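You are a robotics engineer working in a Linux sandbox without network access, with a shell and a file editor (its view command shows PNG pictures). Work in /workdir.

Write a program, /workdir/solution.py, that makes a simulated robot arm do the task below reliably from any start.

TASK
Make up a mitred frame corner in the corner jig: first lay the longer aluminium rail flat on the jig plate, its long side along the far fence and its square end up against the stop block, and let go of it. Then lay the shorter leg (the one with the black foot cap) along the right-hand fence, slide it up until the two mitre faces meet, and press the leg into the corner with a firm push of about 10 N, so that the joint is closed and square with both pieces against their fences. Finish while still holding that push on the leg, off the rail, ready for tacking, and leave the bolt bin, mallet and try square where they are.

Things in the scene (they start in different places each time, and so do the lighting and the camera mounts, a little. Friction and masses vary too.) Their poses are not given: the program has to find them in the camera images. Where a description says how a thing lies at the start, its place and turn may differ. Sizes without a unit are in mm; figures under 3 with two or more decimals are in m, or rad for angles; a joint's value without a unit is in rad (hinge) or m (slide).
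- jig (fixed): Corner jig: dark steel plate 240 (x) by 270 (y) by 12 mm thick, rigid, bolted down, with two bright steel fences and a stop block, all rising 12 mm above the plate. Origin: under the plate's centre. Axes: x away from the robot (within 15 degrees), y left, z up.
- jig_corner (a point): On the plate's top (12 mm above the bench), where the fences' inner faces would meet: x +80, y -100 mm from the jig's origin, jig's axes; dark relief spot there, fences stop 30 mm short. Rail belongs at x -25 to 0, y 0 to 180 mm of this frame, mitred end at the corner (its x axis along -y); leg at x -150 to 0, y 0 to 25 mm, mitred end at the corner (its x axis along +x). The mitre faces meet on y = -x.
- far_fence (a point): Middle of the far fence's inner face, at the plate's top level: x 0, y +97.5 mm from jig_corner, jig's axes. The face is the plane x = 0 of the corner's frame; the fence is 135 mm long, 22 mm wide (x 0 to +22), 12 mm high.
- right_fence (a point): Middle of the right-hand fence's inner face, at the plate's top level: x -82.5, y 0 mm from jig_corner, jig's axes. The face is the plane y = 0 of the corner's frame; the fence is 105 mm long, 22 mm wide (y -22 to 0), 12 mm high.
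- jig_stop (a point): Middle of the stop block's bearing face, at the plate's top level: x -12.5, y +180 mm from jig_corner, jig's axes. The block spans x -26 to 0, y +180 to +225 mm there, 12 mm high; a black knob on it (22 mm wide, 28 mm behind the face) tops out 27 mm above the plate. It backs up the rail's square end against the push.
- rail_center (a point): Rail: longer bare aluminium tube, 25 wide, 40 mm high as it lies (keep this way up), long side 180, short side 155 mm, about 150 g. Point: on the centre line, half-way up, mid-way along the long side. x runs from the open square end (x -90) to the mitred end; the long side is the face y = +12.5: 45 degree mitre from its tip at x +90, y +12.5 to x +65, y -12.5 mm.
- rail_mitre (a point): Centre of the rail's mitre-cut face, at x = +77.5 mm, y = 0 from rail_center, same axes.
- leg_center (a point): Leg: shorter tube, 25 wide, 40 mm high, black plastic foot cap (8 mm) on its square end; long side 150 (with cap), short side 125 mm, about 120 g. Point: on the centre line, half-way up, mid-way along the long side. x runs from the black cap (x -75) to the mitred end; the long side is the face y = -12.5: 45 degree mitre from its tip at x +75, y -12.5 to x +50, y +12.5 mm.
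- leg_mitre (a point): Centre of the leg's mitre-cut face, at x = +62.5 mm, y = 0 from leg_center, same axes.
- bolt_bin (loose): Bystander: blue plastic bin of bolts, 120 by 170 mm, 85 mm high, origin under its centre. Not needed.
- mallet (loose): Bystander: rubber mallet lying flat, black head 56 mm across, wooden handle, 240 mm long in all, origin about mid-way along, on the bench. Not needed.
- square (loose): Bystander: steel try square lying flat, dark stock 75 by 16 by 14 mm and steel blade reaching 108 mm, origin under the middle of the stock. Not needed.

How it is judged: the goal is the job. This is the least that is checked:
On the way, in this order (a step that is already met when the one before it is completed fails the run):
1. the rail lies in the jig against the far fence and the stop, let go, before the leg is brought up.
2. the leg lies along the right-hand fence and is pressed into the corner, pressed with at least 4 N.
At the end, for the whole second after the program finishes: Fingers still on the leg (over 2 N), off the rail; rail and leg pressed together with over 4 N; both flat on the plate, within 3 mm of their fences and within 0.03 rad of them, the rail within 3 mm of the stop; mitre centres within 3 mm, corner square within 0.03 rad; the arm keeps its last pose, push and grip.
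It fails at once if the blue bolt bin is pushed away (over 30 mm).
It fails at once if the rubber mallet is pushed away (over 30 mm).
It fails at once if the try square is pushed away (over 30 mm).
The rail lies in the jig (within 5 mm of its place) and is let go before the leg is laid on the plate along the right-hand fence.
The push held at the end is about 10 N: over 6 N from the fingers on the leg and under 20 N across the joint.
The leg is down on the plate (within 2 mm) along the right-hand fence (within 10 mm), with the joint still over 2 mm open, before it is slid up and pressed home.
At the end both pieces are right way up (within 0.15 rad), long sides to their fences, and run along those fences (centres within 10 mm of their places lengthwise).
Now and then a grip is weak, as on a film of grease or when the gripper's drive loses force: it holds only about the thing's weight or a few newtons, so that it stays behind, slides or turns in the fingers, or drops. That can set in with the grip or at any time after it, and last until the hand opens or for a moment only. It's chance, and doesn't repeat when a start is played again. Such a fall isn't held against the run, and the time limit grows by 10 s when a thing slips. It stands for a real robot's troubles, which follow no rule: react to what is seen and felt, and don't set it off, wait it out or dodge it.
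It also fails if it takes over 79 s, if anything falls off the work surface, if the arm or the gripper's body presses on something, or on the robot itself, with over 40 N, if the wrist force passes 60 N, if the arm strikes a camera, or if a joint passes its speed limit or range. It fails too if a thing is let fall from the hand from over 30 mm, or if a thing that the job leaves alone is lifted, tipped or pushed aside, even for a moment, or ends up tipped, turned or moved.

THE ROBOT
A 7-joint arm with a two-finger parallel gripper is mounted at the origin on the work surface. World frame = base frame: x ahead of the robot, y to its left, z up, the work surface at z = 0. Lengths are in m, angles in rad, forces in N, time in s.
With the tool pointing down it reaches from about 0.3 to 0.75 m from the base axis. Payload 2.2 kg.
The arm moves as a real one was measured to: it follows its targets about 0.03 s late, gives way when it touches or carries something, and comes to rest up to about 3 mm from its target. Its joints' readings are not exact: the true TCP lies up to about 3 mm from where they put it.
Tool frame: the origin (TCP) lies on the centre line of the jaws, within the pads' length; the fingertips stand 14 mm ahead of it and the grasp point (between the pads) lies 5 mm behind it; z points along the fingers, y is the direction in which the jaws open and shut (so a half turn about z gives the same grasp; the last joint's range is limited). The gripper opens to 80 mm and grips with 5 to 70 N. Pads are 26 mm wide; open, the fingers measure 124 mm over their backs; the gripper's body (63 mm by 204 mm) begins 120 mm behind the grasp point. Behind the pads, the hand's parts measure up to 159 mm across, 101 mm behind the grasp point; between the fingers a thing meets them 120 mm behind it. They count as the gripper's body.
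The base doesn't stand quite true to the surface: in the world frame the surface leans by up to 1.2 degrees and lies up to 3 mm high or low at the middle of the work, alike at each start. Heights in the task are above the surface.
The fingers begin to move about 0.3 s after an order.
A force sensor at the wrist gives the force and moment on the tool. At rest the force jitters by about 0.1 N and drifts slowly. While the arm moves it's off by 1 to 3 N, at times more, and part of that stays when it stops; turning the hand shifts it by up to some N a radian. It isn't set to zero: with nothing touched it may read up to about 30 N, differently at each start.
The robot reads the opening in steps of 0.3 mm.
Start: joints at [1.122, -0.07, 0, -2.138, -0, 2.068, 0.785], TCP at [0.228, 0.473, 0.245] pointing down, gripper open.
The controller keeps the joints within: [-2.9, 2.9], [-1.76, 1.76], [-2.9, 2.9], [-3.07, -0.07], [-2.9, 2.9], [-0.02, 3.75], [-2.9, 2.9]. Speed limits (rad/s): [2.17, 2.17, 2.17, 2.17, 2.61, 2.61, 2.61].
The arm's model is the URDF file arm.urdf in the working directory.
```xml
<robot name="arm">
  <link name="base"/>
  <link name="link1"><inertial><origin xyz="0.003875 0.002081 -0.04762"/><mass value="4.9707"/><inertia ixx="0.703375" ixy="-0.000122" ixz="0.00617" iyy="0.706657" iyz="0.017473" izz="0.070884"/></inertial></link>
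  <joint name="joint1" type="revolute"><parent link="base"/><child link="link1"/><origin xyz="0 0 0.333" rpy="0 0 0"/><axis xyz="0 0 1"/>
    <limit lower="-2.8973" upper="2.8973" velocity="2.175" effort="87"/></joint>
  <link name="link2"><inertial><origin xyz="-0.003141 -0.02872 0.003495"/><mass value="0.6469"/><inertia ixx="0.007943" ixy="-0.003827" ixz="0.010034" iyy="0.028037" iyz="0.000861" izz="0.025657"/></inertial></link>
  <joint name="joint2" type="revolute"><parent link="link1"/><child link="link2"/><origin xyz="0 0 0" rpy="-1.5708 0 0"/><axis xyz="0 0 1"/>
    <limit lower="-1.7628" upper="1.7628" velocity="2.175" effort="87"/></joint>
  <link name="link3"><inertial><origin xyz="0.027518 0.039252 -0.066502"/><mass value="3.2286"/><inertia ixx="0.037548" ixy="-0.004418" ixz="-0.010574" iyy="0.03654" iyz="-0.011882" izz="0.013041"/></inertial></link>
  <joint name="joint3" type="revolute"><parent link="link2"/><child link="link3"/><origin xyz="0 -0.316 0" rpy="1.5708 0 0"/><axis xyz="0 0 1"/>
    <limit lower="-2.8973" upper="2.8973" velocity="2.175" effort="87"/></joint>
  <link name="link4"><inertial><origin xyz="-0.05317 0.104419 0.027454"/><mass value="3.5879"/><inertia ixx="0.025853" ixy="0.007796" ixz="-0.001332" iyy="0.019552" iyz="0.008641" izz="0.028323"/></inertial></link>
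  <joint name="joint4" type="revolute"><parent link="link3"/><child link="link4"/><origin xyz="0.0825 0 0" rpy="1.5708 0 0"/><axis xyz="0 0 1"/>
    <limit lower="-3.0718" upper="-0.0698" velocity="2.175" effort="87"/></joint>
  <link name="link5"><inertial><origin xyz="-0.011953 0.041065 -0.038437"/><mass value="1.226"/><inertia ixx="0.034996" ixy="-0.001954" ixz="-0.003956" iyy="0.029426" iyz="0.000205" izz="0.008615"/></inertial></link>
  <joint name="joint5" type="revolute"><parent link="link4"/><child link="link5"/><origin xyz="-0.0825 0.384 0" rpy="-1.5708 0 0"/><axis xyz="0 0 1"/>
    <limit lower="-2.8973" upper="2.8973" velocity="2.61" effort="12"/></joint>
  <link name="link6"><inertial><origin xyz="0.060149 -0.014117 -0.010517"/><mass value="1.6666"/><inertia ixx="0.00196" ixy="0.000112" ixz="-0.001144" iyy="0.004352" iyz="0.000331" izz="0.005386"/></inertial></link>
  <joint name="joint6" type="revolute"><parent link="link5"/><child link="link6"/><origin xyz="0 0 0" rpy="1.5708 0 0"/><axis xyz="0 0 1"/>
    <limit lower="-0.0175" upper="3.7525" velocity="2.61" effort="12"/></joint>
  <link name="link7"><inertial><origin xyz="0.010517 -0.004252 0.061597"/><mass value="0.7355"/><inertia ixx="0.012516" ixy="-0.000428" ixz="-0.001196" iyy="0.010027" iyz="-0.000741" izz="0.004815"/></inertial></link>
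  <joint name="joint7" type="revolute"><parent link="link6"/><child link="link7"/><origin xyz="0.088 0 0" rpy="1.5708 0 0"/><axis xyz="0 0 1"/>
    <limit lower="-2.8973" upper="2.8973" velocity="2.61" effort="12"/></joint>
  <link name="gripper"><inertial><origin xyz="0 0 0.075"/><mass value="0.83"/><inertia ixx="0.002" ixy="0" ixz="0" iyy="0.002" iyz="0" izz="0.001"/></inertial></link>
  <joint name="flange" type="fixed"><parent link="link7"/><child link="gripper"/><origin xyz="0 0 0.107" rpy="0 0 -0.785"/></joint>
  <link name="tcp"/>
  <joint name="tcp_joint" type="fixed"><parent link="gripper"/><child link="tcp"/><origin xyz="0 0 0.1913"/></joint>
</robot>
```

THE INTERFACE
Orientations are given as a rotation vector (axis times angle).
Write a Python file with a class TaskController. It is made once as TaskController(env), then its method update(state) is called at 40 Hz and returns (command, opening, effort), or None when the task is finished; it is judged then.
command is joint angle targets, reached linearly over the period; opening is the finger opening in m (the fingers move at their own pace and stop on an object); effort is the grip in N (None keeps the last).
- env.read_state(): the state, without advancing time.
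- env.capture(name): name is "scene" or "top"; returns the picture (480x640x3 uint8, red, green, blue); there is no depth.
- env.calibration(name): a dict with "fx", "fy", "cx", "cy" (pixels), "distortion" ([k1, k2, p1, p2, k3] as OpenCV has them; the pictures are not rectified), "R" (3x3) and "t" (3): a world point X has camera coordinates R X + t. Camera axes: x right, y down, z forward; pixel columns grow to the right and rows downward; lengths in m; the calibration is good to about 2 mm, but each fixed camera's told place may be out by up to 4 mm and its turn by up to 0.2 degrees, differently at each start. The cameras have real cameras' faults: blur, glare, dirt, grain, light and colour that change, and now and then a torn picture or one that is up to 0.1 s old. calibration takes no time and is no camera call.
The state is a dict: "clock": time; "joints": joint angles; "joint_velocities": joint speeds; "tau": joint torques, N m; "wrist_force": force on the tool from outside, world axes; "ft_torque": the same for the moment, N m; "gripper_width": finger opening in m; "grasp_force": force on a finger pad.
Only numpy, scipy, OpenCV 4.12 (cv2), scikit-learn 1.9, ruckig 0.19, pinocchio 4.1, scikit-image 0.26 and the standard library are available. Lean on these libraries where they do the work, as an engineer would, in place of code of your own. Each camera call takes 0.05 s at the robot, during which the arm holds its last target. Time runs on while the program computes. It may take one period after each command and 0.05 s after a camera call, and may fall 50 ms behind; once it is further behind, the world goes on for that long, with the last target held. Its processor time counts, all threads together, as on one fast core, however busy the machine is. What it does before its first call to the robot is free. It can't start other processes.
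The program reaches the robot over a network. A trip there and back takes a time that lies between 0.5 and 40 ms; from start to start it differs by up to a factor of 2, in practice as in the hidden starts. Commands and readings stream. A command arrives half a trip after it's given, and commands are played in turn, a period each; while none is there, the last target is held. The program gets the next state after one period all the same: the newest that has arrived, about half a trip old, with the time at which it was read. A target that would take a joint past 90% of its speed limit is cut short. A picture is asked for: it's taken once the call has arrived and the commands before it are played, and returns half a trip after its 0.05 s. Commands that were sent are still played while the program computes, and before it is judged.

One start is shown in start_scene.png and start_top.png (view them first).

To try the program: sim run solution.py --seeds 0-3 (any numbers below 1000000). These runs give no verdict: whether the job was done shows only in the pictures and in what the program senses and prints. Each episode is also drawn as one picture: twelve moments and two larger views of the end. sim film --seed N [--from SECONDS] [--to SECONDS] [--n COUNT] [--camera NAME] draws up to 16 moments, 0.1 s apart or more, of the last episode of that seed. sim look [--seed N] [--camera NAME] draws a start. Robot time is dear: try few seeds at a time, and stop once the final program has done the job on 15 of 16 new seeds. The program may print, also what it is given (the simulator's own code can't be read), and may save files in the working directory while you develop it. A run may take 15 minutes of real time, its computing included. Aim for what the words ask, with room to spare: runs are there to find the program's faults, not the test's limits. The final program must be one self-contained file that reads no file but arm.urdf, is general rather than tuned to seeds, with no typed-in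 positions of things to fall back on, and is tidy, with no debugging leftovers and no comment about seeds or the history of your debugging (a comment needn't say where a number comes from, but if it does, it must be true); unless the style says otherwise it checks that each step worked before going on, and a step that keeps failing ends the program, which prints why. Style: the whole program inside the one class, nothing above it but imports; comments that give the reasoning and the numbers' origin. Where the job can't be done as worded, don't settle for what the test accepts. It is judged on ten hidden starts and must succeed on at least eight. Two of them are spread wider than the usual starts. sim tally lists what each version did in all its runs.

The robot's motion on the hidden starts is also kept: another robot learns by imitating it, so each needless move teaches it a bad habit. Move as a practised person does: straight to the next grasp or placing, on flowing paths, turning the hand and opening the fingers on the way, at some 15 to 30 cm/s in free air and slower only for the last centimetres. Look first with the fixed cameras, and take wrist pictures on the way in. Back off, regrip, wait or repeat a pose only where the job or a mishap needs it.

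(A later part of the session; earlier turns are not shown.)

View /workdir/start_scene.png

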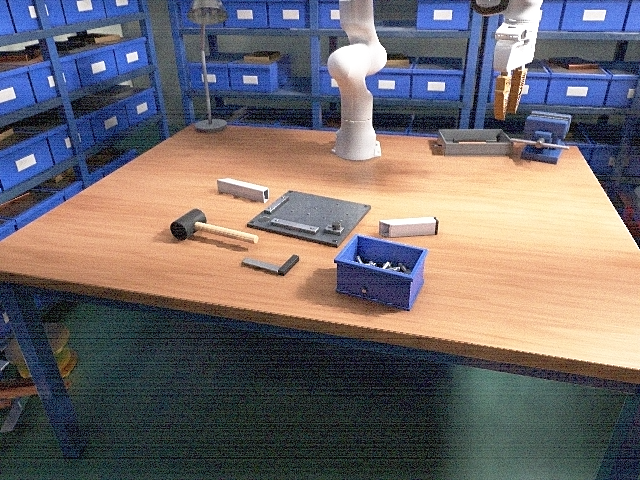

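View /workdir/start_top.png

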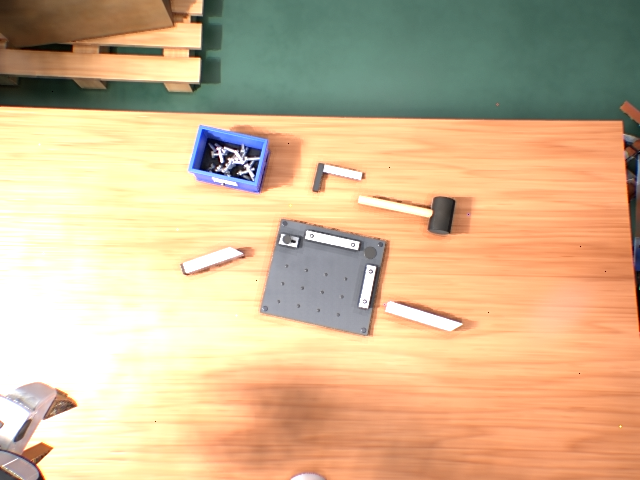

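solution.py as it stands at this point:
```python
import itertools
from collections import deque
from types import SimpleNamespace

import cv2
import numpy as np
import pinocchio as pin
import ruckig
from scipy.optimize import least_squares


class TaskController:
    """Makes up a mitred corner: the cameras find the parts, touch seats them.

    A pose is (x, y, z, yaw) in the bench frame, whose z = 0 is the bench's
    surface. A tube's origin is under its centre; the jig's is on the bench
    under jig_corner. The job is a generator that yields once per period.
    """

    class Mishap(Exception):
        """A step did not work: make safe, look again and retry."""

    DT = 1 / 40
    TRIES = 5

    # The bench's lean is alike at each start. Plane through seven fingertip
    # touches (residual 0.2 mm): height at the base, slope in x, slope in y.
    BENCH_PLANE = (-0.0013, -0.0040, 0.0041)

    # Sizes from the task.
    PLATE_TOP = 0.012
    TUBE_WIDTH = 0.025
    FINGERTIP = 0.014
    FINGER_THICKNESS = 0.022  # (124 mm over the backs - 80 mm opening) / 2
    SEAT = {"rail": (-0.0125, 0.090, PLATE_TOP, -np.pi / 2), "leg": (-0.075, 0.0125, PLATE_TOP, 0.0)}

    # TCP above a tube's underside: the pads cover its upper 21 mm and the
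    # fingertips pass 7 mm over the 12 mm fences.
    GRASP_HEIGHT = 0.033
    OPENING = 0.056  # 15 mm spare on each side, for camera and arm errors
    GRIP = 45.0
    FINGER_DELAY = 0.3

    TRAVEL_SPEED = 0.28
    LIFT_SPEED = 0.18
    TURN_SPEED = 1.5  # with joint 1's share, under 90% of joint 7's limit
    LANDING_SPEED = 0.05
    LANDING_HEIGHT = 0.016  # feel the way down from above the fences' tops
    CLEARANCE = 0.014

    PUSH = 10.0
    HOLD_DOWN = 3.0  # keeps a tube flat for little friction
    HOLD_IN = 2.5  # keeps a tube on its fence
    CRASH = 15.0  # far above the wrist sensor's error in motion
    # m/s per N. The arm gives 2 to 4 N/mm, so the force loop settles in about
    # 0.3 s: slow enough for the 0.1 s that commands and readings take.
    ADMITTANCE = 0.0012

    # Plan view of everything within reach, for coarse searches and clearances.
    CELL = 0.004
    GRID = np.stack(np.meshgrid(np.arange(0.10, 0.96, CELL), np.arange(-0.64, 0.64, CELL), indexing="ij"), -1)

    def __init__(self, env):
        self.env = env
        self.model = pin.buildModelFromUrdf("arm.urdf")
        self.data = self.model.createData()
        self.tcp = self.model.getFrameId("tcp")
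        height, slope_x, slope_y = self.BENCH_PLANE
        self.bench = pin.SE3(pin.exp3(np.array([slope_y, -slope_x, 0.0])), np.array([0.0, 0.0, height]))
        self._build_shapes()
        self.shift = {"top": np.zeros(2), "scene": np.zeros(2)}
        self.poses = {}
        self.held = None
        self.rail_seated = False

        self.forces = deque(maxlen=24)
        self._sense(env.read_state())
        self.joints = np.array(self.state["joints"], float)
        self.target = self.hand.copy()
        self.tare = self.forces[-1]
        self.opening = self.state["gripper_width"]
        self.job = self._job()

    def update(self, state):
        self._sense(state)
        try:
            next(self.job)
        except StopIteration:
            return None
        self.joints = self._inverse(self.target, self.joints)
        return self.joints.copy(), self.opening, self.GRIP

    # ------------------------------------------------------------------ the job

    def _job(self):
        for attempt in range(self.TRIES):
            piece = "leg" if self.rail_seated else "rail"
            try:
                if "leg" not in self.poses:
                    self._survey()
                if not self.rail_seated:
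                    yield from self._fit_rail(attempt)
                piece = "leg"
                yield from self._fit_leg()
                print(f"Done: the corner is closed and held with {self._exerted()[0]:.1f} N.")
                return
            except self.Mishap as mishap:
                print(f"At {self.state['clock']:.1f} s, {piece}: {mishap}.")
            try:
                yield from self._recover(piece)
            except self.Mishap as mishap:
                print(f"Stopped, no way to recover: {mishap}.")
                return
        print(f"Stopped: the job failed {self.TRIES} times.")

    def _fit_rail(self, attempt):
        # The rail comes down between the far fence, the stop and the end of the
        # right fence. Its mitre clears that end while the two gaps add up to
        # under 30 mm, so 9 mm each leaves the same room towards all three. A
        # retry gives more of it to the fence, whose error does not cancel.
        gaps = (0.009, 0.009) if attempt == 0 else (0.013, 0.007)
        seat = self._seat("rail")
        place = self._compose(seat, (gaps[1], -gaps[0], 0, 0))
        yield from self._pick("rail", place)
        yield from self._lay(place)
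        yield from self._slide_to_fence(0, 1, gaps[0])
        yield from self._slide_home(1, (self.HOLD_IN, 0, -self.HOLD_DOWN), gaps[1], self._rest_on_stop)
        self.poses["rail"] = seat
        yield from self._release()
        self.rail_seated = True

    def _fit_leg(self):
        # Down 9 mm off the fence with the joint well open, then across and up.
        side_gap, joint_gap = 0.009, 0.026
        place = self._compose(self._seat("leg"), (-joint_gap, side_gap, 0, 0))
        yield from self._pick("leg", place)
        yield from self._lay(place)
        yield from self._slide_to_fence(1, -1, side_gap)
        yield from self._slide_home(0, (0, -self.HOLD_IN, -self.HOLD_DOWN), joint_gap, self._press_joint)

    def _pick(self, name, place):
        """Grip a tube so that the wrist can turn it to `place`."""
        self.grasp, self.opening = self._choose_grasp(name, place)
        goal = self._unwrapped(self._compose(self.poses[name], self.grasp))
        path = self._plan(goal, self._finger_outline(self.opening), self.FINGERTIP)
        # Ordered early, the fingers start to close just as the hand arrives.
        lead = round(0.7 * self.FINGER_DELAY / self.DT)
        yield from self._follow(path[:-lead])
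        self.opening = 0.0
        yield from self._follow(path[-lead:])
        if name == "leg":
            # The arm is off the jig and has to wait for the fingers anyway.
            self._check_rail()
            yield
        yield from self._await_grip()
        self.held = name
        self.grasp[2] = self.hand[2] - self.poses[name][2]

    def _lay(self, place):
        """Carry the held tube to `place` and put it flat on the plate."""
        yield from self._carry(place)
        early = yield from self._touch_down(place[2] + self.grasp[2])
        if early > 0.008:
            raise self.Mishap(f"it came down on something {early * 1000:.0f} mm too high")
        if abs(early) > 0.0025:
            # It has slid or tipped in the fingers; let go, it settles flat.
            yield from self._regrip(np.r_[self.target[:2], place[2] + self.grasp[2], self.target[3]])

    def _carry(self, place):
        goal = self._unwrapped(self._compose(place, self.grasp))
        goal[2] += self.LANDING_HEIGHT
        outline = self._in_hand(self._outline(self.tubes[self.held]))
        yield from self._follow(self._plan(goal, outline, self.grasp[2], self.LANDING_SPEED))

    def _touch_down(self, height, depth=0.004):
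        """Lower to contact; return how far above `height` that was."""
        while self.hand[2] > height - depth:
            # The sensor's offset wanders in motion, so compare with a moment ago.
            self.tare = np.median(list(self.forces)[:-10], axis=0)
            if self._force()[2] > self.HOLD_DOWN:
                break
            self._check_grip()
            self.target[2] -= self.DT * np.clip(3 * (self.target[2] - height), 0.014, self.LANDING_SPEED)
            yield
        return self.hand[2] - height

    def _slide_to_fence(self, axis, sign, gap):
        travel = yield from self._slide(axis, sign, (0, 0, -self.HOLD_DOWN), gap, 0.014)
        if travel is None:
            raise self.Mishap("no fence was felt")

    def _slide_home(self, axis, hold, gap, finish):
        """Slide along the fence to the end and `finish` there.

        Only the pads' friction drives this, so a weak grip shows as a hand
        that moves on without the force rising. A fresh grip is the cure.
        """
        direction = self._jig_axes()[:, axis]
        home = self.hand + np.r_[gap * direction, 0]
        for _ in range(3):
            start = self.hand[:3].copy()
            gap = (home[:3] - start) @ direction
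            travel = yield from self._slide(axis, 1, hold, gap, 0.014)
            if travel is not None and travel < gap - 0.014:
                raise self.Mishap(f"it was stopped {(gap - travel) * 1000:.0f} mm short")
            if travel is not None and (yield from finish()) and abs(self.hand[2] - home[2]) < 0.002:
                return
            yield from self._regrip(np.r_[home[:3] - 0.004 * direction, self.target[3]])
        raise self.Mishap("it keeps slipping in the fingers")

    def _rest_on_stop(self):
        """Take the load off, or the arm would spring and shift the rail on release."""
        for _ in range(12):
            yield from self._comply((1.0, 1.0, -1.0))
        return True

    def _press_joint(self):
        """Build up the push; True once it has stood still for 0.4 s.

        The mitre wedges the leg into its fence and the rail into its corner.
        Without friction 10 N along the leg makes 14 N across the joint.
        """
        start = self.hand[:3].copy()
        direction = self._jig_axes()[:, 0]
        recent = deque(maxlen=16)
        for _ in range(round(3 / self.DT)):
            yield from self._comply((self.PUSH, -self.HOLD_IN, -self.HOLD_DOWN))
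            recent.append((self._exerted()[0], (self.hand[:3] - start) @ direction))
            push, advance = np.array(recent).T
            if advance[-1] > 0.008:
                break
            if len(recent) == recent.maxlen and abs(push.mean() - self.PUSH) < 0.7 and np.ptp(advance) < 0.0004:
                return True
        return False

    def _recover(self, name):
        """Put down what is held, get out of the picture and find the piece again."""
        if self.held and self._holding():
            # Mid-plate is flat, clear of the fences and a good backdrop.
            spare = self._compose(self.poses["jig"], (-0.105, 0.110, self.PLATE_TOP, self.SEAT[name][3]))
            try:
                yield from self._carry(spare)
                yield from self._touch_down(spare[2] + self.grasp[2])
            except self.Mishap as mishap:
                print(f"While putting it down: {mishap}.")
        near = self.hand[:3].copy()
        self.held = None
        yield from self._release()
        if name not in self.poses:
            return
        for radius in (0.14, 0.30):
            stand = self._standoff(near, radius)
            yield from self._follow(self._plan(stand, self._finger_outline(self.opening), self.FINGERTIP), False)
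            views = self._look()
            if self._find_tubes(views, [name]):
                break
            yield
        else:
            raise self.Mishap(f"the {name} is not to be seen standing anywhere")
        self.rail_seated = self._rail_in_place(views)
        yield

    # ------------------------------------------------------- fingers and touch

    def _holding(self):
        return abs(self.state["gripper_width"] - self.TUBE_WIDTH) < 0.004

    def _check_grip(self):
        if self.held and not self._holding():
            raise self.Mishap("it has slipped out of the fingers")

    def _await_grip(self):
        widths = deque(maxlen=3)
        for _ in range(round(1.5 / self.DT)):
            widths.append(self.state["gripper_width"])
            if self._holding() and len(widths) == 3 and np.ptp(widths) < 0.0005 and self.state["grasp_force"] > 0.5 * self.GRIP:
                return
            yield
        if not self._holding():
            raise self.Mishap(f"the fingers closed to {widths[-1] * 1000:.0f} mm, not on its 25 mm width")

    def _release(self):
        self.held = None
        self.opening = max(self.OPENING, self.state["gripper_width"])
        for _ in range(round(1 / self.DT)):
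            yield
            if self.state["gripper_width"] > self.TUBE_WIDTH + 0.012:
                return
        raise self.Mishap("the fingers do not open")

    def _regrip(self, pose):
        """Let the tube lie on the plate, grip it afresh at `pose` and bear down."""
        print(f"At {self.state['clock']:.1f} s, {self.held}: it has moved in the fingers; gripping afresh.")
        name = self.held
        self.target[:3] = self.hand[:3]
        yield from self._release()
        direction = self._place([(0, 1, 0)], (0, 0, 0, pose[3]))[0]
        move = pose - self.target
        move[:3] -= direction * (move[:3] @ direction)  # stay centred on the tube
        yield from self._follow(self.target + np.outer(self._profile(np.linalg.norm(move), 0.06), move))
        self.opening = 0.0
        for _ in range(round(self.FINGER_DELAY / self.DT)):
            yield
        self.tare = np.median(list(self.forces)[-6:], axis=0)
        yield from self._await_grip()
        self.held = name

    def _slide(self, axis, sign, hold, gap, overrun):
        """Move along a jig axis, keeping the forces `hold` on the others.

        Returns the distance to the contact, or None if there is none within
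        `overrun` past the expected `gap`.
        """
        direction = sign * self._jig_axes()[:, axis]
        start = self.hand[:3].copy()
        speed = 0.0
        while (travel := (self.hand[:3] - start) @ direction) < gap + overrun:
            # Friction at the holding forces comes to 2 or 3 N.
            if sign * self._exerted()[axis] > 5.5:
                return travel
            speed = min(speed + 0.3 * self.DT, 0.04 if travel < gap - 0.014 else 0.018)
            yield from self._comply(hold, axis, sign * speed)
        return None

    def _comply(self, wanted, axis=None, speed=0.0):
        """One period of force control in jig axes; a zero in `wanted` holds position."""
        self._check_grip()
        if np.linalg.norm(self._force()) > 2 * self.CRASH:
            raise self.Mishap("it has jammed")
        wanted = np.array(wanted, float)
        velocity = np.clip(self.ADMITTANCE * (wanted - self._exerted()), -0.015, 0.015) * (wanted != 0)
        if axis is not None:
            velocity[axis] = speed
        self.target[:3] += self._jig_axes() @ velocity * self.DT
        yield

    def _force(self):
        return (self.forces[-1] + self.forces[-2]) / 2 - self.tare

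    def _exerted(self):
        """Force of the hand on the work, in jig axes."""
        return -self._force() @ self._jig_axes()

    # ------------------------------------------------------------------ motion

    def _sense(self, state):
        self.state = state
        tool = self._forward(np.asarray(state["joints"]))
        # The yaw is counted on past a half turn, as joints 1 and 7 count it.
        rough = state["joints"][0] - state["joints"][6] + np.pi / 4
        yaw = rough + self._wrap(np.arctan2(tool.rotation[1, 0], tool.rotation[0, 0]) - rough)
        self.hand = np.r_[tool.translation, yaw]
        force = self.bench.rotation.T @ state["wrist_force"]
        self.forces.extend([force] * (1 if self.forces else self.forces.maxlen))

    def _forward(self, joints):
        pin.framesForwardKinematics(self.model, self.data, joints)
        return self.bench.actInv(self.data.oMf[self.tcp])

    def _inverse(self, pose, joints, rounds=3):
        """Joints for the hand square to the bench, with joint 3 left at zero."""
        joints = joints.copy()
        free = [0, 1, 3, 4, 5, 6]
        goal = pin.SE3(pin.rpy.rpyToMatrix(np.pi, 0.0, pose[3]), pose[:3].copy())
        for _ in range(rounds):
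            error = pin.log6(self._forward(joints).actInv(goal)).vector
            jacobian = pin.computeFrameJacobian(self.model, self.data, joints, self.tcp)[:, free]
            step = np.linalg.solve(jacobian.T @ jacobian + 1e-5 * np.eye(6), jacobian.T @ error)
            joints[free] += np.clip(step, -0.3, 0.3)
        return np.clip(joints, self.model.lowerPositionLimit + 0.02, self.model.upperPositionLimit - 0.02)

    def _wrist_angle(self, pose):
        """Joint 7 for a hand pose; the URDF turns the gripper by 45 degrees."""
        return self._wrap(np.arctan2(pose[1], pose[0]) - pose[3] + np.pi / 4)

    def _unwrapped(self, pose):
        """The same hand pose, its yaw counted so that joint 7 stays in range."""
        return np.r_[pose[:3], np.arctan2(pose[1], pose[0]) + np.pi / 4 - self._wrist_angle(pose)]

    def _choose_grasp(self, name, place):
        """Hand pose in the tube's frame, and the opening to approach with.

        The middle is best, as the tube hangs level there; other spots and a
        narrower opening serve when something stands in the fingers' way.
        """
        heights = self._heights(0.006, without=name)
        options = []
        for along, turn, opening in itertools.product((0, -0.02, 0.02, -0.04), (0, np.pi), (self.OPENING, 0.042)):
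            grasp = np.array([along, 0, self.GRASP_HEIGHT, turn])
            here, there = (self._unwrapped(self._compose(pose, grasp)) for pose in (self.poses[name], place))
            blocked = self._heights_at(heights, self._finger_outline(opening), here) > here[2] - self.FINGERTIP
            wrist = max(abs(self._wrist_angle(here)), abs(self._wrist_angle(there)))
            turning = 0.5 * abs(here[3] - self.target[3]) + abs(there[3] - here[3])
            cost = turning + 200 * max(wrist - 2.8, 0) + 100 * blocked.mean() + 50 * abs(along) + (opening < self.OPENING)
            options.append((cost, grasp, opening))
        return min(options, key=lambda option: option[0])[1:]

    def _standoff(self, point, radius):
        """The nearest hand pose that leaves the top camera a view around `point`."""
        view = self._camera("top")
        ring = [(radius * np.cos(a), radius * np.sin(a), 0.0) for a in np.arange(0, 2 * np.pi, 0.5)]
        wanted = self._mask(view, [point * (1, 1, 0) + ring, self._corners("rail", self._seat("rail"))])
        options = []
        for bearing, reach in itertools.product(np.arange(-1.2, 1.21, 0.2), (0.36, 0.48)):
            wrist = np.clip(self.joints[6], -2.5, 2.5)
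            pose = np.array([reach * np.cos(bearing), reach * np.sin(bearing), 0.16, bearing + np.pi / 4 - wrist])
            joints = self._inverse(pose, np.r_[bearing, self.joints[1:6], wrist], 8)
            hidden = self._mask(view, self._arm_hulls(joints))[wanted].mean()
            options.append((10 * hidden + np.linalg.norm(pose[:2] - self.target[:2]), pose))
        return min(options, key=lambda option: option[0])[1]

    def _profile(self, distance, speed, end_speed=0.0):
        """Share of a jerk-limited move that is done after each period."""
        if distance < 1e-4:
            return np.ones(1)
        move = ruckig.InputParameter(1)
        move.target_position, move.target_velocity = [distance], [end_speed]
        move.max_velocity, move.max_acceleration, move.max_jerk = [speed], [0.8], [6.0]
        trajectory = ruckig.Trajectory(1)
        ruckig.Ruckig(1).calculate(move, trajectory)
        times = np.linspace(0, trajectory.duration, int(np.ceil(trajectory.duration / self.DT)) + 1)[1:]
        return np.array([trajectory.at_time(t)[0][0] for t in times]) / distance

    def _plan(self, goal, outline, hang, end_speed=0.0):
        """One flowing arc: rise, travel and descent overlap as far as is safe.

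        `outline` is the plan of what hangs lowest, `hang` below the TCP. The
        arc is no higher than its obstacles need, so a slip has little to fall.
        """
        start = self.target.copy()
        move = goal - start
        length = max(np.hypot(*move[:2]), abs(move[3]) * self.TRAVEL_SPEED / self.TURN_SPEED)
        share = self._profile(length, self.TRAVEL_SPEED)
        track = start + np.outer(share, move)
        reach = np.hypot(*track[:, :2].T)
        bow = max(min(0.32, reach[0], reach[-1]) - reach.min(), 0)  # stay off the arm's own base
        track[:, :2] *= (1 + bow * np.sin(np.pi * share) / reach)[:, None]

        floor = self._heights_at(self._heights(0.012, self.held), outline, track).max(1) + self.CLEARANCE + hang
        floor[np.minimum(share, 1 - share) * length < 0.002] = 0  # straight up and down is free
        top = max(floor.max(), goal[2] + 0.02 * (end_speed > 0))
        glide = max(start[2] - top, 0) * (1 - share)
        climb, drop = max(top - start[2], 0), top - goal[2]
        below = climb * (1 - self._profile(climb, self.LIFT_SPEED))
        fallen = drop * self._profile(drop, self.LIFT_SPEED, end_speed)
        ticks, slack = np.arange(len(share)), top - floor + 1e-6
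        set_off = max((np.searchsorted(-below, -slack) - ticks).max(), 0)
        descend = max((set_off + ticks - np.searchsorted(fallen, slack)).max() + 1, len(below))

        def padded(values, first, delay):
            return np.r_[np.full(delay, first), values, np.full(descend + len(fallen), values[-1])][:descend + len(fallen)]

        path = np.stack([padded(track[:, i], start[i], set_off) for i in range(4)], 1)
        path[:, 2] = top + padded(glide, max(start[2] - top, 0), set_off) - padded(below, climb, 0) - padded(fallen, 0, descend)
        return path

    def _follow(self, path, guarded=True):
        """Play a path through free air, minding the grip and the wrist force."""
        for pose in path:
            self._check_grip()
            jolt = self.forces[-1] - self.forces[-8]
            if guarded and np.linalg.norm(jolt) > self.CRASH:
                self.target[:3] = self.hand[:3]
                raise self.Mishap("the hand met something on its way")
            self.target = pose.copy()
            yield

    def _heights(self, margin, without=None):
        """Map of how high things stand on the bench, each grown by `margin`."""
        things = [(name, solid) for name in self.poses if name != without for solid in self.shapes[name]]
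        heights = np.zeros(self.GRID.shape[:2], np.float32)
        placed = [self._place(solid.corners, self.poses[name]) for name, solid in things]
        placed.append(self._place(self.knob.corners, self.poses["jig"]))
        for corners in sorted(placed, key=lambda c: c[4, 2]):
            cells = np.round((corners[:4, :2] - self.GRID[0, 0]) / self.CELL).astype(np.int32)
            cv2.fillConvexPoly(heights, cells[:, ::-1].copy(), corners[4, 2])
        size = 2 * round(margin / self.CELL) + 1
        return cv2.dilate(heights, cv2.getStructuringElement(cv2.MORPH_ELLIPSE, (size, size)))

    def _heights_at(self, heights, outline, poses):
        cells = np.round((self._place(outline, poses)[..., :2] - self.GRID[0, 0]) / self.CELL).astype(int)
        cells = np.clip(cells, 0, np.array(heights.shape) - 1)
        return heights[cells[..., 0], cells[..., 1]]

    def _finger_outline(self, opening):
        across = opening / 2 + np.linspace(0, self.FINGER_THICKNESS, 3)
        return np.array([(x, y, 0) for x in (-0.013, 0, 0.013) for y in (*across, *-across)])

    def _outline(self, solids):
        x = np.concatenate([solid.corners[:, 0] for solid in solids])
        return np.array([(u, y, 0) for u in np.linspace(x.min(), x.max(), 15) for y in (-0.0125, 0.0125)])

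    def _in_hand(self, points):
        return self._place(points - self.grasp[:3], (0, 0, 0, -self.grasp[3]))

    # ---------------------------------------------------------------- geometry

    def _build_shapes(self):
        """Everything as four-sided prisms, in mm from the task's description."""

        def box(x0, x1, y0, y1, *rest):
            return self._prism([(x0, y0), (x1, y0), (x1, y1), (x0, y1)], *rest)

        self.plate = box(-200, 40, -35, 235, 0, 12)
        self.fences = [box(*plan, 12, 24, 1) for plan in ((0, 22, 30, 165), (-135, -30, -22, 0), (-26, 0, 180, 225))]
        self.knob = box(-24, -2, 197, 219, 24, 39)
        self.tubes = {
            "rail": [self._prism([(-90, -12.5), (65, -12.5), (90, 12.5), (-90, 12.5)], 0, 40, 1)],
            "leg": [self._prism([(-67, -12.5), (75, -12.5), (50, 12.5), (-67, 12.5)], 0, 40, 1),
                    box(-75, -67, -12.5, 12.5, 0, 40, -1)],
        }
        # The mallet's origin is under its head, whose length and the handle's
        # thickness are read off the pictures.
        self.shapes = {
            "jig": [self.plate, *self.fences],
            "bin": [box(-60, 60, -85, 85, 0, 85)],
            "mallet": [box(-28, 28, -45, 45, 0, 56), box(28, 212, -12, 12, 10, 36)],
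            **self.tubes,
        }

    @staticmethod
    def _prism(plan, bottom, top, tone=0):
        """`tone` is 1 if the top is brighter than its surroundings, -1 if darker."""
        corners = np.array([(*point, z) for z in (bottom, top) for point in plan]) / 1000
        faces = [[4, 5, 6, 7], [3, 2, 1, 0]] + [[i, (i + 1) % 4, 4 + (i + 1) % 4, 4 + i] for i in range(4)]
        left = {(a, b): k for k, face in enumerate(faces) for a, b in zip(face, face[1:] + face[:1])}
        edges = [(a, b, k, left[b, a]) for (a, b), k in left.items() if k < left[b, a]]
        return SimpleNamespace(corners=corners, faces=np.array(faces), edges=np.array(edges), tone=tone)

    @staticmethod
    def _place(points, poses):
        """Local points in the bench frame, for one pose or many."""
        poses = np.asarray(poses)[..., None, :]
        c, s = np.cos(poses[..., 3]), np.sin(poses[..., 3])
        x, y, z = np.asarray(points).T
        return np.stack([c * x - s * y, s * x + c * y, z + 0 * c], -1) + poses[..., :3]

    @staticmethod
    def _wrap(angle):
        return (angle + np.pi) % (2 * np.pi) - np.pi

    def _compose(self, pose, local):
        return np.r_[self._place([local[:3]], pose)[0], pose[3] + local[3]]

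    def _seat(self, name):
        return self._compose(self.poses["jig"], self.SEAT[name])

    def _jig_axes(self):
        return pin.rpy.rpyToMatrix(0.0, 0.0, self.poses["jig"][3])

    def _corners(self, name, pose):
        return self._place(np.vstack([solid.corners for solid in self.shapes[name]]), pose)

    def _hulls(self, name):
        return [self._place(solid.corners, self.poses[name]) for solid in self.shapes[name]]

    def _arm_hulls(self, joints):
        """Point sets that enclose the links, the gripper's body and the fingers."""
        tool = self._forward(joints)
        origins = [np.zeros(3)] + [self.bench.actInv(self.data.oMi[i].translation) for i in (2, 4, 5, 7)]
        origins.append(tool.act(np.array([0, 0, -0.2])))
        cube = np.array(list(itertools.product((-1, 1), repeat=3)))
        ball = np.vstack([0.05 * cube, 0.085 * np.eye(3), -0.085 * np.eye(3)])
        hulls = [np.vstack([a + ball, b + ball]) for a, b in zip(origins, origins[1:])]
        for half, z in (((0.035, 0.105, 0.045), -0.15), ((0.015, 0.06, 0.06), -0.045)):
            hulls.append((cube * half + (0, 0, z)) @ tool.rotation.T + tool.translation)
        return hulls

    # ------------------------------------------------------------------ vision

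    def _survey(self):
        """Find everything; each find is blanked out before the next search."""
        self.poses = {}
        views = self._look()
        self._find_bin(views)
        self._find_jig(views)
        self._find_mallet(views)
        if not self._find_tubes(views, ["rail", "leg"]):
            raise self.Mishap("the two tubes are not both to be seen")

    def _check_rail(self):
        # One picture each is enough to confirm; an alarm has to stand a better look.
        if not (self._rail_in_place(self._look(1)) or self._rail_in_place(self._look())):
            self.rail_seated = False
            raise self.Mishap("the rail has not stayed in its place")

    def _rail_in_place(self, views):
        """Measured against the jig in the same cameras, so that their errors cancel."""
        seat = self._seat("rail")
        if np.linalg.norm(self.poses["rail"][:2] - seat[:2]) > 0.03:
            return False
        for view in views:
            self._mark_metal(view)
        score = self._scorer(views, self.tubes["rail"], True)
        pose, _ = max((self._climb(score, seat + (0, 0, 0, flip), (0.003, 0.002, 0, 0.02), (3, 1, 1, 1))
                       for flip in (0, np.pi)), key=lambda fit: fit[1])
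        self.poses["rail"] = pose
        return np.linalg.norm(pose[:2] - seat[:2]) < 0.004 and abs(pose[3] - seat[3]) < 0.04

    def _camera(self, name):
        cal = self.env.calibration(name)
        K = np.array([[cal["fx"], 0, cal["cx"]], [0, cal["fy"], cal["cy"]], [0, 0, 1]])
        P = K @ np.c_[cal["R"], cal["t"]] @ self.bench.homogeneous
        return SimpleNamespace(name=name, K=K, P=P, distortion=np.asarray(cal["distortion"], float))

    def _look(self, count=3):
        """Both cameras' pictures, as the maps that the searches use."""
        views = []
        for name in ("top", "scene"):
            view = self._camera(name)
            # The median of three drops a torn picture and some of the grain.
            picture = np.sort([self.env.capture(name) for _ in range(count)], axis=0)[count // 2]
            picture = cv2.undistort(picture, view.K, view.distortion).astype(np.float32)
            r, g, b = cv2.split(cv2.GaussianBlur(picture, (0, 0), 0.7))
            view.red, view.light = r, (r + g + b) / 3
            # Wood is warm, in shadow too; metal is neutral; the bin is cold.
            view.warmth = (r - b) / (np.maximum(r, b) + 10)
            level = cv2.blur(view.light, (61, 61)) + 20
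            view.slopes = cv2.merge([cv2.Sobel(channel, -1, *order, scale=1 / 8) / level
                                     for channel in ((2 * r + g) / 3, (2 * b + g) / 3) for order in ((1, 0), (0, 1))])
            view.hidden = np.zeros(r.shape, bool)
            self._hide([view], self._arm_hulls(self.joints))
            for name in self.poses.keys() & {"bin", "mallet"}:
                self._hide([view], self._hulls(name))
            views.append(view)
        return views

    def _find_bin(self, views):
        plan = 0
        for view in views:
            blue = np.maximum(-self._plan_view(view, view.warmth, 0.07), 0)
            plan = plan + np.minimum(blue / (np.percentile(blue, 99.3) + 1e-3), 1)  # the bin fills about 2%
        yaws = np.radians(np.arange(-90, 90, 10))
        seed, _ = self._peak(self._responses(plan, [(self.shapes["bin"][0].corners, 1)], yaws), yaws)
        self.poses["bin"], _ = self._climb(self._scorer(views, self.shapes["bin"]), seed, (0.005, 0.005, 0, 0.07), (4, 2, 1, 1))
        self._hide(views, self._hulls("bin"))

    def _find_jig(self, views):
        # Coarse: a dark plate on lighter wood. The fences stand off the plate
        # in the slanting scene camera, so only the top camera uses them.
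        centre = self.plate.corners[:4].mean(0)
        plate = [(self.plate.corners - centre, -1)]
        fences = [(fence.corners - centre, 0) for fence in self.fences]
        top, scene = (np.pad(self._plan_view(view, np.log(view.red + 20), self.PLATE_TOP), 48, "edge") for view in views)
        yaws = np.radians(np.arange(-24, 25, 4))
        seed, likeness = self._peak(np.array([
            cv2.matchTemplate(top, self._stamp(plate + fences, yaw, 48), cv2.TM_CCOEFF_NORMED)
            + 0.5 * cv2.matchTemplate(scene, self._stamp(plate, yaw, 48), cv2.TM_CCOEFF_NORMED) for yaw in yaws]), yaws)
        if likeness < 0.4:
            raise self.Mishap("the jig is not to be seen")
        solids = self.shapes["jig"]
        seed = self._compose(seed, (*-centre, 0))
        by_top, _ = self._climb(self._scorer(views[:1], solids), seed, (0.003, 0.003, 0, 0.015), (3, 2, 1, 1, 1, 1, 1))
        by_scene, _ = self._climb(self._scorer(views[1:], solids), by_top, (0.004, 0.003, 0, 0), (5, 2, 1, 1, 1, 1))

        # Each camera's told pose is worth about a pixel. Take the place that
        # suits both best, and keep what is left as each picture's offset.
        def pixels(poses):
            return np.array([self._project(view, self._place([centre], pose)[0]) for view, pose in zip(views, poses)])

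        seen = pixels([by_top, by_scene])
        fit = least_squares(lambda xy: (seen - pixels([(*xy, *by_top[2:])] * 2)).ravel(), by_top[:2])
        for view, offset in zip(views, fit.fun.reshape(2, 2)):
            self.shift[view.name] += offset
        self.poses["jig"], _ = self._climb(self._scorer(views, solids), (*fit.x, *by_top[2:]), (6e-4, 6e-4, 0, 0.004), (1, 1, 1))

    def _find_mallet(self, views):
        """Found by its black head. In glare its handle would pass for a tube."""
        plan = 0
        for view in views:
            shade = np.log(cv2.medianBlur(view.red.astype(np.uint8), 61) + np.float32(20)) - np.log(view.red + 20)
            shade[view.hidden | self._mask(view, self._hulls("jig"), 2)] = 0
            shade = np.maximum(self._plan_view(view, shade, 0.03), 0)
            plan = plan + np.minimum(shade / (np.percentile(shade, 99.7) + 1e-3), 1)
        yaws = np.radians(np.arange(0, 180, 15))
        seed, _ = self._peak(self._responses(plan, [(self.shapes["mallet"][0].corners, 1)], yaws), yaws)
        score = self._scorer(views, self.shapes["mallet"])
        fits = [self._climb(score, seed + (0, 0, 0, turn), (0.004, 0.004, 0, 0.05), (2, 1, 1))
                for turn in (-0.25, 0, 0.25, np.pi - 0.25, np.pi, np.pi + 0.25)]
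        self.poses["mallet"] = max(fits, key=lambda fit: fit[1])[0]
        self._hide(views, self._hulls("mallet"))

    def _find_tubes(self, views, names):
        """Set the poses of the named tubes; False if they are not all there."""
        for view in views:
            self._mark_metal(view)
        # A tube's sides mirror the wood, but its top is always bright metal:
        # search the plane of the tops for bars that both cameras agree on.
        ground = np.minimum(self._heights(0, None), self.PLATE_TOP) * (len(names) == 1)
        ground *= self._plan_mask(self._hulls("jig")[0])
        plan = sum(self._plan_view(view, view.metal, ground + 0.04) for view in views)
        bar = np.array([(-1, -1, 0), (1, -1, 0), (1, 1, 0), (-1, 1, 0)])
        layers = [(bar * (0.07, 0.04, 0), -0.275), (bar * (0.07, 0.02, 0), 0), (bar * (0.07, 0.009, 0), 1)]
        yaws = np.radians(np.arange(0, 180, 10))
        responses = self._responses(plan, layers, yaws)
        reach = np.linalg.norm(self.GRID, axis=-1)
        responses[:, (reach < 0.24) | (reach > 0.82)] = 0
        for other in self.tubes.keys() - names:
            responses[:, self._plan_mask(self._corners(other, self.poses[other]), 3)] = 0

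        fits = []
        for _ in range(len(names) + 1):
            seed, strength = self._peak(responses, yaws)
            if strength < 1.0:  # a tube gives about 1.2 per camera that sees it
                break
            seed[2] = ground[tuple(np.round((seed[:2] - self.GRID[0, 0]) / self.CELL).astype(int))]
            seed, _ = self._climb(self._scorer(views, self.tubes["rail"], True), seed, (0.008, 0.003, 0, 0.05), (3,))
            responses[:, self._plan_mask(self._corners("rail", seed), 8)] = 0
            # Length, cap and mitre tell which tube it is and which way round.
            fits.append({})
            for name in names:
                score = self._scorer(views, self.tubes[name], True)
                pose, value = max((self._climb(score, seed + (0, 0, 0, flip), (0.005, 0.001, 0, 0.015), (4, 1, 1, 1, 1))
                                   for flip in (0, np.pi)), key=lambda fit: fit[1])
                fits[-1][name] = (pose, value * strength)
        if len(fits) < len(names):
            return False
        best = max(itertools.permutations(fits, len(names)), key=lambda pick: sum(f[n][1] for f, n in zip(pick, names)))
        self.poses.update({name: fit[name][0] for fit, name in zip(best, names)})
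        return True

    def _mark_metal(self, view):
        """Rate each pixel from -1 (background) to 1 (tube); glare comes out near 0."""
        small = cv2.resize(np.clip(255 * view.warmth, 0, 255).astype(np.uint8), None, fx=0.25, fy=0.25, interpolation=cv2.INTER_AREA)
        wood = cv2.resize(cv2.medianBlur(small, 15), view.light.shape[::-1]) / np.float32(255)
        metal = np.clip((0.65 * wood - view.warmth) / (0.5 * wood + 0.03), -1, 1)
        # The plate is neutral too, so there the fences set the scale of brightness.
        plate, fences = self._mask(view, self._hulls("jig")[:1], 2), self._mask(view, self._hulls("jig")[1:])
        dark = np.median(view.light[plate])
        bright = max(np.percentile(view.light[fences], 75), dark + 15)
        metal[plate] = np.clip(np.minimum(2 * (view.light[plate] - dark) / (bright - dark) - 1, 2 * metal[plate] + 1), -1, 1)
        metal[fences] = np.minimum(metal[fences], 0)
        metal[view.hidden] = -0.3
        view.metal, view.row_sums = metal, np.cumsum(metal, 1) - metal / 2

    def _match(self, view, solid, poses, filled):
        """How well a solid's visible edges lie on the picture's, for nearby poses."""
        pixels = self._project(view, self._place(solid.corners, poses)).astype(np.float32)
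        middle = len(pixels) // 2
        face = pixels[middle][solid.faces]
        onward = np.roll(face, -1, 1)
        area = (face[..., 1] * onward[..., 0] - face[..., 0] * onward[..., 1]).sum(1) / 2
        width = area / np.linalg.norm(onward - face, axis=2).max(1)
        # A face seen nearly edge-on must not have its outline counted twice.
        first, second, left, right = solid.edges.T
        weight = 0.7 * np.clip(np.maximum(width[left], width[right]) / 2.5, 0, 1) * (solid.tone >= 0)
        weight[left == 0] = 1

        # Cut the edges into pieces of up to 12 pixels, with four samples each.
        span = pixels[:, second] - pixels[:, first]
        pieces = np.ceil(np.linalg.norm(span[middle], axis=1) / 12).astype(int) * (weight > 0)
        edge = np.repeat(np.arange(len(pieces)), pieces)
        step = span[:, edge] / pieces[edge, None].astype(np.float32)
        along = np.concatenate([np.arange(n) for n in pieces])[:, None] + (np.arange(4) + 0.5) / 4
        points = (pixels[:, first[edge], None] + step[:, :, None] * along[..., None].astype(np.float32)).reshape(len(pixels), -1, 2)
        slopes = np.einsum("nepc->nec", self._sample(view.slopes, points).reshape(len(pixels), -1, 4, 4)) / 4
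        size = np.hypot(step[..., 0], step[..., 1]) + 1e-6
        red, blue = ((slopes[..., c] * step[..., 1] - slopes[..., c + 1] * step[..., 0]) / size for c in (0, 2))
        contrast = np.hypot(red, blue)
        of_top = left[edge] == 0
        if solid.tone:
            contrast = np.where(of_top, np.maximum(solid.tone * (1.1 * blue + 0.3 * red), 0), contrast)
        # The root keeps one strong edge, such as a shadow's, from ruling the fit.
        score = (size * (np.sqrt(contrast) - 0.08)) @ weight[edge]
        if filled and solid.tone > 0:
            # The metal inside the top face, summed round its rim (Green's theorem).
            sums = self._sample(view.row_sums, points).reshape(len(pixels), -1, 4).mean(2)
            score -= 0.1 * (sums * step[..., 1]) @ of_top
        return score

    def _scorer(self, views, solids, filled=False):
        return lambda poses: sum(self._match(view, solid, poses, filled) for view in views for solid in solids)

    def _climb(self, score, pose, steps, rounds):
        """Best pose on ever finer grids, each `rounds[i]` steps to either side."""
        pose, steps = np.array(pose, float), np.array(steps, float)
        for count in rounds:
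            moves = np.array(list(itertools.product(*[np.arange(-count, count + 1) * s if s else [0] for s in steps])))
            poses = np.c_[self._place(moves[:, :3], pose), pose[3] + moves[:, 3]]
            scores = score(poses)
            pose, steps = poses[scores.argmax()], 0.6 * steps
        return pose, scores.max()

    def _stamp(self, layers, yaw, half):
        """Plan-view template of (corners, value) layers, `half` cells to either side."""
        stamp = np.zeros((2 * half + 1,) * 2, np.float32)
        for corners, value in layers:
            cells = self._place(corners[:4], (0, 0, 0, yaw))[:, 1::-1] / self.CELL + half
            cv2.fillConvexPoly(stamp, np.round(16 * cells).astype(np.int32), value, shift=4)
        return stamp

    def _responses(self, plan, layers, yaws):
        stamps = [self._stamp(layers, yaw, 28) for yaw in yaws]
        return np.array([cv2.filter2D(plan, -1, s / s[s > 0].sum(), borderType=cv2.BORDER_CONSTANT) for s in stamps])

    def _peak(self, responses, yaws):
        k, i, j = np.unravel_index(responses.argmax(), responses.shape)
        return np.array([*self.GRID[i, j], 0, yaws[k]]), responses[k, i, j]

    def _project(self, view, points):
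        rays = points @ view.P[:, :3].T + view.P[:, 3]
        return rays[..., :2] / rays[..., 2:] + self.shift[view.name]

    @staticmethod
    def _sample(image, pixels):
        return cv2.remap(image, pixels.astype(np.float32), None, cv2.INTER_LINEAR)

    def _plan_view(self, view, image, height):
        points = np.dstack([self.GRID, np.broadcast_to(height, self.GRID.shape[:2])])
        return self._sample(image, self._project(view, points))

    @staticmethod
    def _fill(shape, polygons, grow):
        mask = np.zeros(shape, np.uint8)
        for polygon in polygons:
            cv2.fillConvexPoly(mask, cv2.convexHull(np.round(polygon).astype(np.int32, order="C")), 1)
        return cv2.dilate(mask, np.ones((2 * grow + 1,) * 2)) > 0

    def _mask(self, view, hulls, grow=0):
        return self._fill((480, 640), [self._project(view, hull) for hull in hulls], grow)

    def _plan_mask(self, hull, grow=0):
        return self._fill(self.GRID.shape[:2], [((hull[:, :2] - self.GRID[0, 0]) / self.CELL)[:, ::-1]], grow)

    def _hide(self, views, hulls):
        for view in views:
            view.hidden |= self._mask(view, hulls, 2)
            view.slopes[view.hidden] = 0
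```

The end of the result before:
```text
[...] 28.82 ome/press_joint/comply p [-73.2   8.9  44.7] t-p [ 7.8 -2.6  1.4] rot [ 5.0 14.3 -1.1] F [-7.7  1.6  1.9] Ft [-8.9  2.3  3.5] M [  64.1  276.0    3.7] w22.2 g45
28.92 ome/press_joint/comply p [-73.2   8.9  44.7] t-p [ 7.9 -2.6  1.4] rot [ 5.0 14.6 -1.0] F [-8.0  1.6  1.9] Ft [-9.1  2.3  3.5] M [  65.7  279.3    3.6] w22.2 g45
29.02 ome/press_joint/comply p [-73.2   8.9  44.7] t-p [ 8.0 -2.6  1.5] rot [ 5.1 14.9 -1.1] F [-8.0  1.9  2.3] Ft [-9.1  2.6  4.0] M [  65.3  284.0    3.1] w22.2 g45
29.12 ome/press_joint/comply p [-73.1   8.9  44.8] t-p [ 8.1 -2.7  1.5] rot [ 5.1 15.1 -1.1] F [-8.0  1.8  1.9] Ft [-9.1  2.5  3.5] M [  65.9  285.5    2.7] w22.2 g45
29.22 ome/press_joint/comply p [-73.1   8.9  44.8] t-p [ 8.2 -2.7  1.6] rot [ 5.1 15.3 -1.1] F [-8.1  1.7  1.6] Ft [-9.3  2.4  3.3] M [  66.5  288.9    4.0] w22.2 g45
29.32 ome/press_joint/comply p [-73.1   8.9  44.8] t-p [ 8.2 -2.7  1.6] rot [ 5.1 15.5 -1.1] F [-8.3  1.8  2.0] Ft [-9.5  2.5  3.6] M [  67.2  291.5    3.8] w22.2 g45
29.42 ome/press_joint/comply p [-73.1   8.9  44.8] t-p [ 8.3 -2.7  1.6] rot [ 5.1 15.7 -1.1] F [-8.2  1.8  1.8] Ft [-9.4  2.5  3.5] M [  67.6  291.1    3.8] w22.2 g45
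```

```bash
cd /workdir; cat > ed.py <<'E'
s=open('solution.py').read()
def rep(a,b):
    global s
    assert s.count(a)==1,(s.count(a),a); s=s.replace(a,b)
def cut(a,b,new):
    global s
    i=s.index(a); j=s.index(b,i); s=s[:i]+new+s[j:]
cut("    # m/s per N.","    # Plan view of everything",'''    # m/s per N. The arm was measured to give about 1.2 N/mm sideways and 2 to 4
    # N/mm vertically, so forces settle in about 0.25 s: slow enough for the
    # 0.1 s that commands and readings take.
    ADMITTANCE = np.array([0.0035, 0.0035, 0.0013])

''')
rep("        self.rail_seated = False\n\n        self.forces","        self.slipped = False\n        self.rail_seated = False\n\n        self.forces")
rep("        self.tare = self.forces[-1]\n","        self.lean = np.zeros(3)\n        self.tare = self.forces[-1]\n")
rep("gaps[1], self._rest_on_stop)","gaps[1], press=False)")
rep("joint_gap, self._press_joint)","joint_gap, press=True)")
rep('''        yield from self._await_grip()
        self.held = name
        self.grasp[2]''','''        yield from self._await_grip(name)
        self.grasp[2]''')
cut("        early = yield from self._touch_down(place[2]","    def _touch_down",'''        early = yield from self._touch_down(self._laid_height())
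        if early > 0.008 and not self.slipped:
            raise self.Mishap(f"it came down on something {early * 1000:.0f} mm too high")
        if self.slipped or not -0.0025 < early < 0.0018:
            # It has slid or tipped in the fingers; let go, it settles flat.
            yield from self._regrip(self.target)

    def _laid_height(self):
        return self.PLATE_TOP + self.grasp[2]

    def _carry(self, place):
        goal = self._unwrapped(self._compose(place, self.grasp))
        goal[2] += self.LANDING_HEIGHT
        outline = self._in_hand(self._outline(self.tubes[self.held]))
        extra = 0.0
        for pose in self._plan(goal, outline, self.grasp[2], self.LANDING_SPEED):
            if self.slipped:
                extra += 0.1 * (0.02 - extra)  # it may now hang lower by the pads' overlap
            yield from self._follow([pose + (0, 0, extra, 0)])

''')
cut("    def _slide_home","    def _press_joint",'''    def _slide_home(self, axis, hold, gap, press):
        """Slide along the fence to the end, and `press` there if asked.

        Only the pads' friction drives this, so a weak grip shows as a hand
        that moves on without the force rising. A fresh grip is the cure.
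        """
        direction = self._jig_axes()[:, axis]
        home = self.hand[:3] + gap * direction
        for attempt in range(4):
            gap = (home - self.hand[:3]) @ direction
            travel = yield from self._slide(axis, 1, hold, gap, 0.014)
            if travel is not None and travel < gap - 0.014 and attempt == 0:
                raise self.Mishap(f"it was stopped {(gap - travel) * 1000:.0f} mm short")
            firm = travel is not None and (not press or (yield from self._press_joint()))
            if firm and abs(self.hand[2] - self._laid_height()) < 0.003:
                return
            yield from self._regrip(home - 0.002 * direction)
        raise self.Mishap("it keeps slipping in the fingers")

''')
rep("yield from self._touch_down(spare[2] + self.grasp[2])","yield from self._touch_down(self._laid_height())")
cut("    def _holding","    def _slide(self",'''    def _holding(self):
        # Under the full grip the pads give, and the 25 mm tube reads 22 to 23 mm.
        return 0.018 < self.state["gripper_width"] < 0.029

    def _check_grip(self):
        if not self.held:
            return
        if not self._holding():
            raise self.Mishap("it has slipped out of the fingers")
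        # The pads read a different width once the tube sits elsewhere on them.
        self.slipped |= self.state["grasp_force"] < 0.5 * self.GRIP or self.state["gripper_width"] < self.grip_width - 0.0011

    def _await_grip(self, name):
        widths = deque(maxlen=3)
        for _ in range(round(1.2 / self.DT)):
            widths.append(self.state["gripper_width"])
            if self._holding() and np.ptp(widths) < 0.0005 and self.state["grasp_force"] > 0.9 * self.GRIP:
                break
            yield
        if not self._holding():
            raise self.Mishap(f"the fingers closed to {widths[-1] * 1000:.0f} mm, not on its 25 mm width")
        self.held, self.slipped, self.grip_width = name, False, widths[-1]

    def _release(self):
        """Open, and use the fingers' delay to unload the arm, which would else spring."""
        self.held = None
        self.opening = max(self.OPENING, self.state["gripper_width"])
        ticks = round(self.FINGER_DELAY / self.DT)
        strain, lean = self.target[:3] - self.hand[:3], self.lean.copy()
        for tick in range(round(1.2 / self.DT)):
            if tick < ticks:
                self.target[:3] -= strain / ticks
                self.lean -= lean / ticks
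            elif self.state["gripper_width"] > self.TUBE_WIDTH + 0.008:
                return
            yield
        raise self.Mishap("the fingers do not open")

    def _regrip(self, spot):
        """Let the tube lie on the plate and grip it afresh, lengthwise at `spot`."""
        print(f"At {self.state['clock']:.1f} s, {self.held}: it has moved in the fingers; gripping afresh.")
        name = self.held
        yield from self._release()
        lengthwise = np.array([np.cos(self.target[3]), np.sin(self.target[3]), 0, 0])
        move = lengthwise * ((spot[:2] - self.target[:2]) @ lengthwise[:2])
        move[2] = self._laid_height() - self.target[2]
        path = self.target + np.outer(self._profile(np.linalg.norm(move), self.LIFT_SPEED), move)
        yield from self._close_on_arrival(path)
        self.tare = np.median(list(self.forces)[-6:], axis=0)
        yield from self._await_grip(name)

    def _close_on_arrival(self, path):
        """Ordered early, the fingers start to close just as the hand arrives."""
        lead = round(self.FINGER_DELAY / self.DT)
        yield from self._follow(path[:-lead])
        self.opening = 0.0
        yield from self._follow(path[-lead:])

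''')
cut("        # Ordered early, the fingers start to close just as the hand arrives.\n","        if name == \"leg\":","        yield from self._close_on_arrival(path)\n")
rep('''            # Friction at the holding forces comes to 2 or 3 N.
            if sign * self._exerted()[axis] > 5.5:
''','''            # Friction on plate and fence grows with the forces that hold it there.
            force = self._exerted()
            if sign * force[axis] > 3.5 + 0.4 * np.abs(np.delete(force, axis)).sum():
''')
rep("0.04 if travel < gap - 0.014 else 0.018)","0.045 if travel < gap - 0.012 else 0.02)")
rep("-0.015, 0.015) * (wanted != 0)","-0.02, 0.02) * (wanted != 0)")
rep('''velocity * self.DT
        yield
''','''velocity * self.DT
        # A 10 N push would tip the hand by a degree and lift the tube's tail.
        self.lean = np.clip(self.lean - 3 * self.DT * self.tilt, -0.03, 0.03)
        yield
''')
rep("        self.hand = np.r_[tool.translation, yaw]\n","        self.hand = np.r_[tool.translation, yaw]\n        self.tilt = np.cross((0, 0, -1), tool.rotation[:, 2])\n")
rep("pin.SE3(pin.rpy.rpyToMatrix(np.pi, 0.0, pose[3])","pin.SE3(pin.exp3(self.lean) @ pin.rpy.rpyToMatrix(np.pi, 0.0, pose[3])")
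rep('''        The middle is best, as the tube hangs level there; other spots and a
        narrower opening serve when something stands in the fingers' way.''','''        The centre of mass, 6 mm from the middle for the mitre's missing metal,
        is best: the tube hangs level even in a weak grip. Other spots and a
        narrower opening serve when something stands in the fingers' way.''')
rep("np.array([along, 0, self.GRASP_HEIGHT, turn])","np.array([along - 0.006, 0, self.GRASP_HEIGHT, turn])")
rep("        move.max_velocity, move.max_acceleration, move.max_jerk = [speed], [0.8], [6.0]","        # The arm rings with a period near 0.3 s; ramps that long do not excite it.\n        move.max_velocity, move.max_acceleration, move.max_jerk = [speed], [0.75], [2.5]")
open('solution.py','w').write(s)
E
python3 ed.py; cat solution.py devtail.py > dev.py; sim run dev.py --seeds 1-4
```

```text
seed 1: ran (22.68 s, 0.69 s of it while the program computed)
  peaks (forces smoothed over 0.04 s; joint_speed as a share of its limit): {'wrist_N': 11.77, 'joint_speed': 0.54}
  printed:
    {'jig': [0.7, 0.003, 0.0, 0.225], 'rail': [0.482, -0.447, 0.0, 0.583], 'leg': [0.344, 0.334, 0.0, -0.076]}
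      10.0 down early -0.4
      10.7 slide 0 1 err 1.1
      11.3 slide 1 1 err -5.3
      rail check True [-0.4  0.   0. ] 0.0
      18.9 down early -0.2
      19.8 slide 1 -1 err 3.0
      20.8 slide 0 1 err -2.7
    Done: the corner is closed and held with 10.6 N.
    saved 2
seed 2: ran (20.73 s, 0.42 s of it while the program computed)
  peaks (forces smoothed over 0.04 s; joint_speed as a share of its limit): {'wrist_N': 11.63, 'joint_speed': 0.46}
  printed:
    {'jig': [0.607, -0.05, 0.0, -0.207], 'rail': [0.55, -0.264, 0.0, 1.933], 'leg': [0.523, 0.324, 0.0, 6.001]}
      8.9 down early -0.2
      9.4 slide 0 1 err -3.7
      9.8 slide 1 1 err -7.3
      rail check True [-0.   0.6  0. ] 0.003
      16.8 down early -0.2
      17.7 slide 1 -1 err 3.7
      18.8 slide 0 1 err -2.0
    Done: the corner is closed and held with 10.7 N.
    saved 1
seed 3: ran (22.12 s, 0.44 s of it while the program computed)
  peaks (forces smoothed over 0.04 s; joint_speed as a share of its limit): {'wrist_N': 11.68, 'joint_speed': 0.5}
  printed:
    {'jig': [0.659, -0.077, 0.0, 0.04], 'rail': [0.399, -0.308, 0.0, 2.349], 'leg': [0.368, 0.355, 0.0, 5.154]}
      8.9 down early -0.2
      9.5 slide 0 1 err -2.7
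      10.5 slide 1 1 err 4.5
      rail check True [0.  0.4 0. ] -0.004
      18.6 down early -0.2
      19.3 slide 1 -1 err -1.0
      20.2 slide 0 1 err -3.6
    Done: the corner is closed and held with 10.9 N.
    saved 1
seed 4: ran (21.97 s, 0.4 s of it while the program computed)
  peaks (forces smoothed over 0.04 s; joint_speed as a share of its limit): {'wrist_N': 11.73, 'joint_speed': 0.7}
  printed:
    {'jig': [0.657, -0.047, 0.0, -0.214], 'rail': [0.539, -0.219, 0.0, 0.398], 'leg': [0.426, 0.426, 0.0, 0.128]}
      8.5 down early -0.2
      9.4 slide 0 1 err 3.3
      10.2 slide 1 1 err 0.1
      rail check True [0. 0. 0.] 0.008
      18.1 down early -0.3
      19.0 slide 1 -1 err 1.9
      20.1 slide 0 1 err -1.1
    Done: the corner is closed and held with 10.9 N.
    saved 1
seed 1 drawn, picture: /workdir/pics/film_46_1.png
seed 2 drawn, picture: /workdir/pics/film_46_2.png
seed 3 drawn, picture: /workdir/pics/film_46_3.png
seed 4 drawn, picture: /workdir/pics/film_46_4.png
4 run
```

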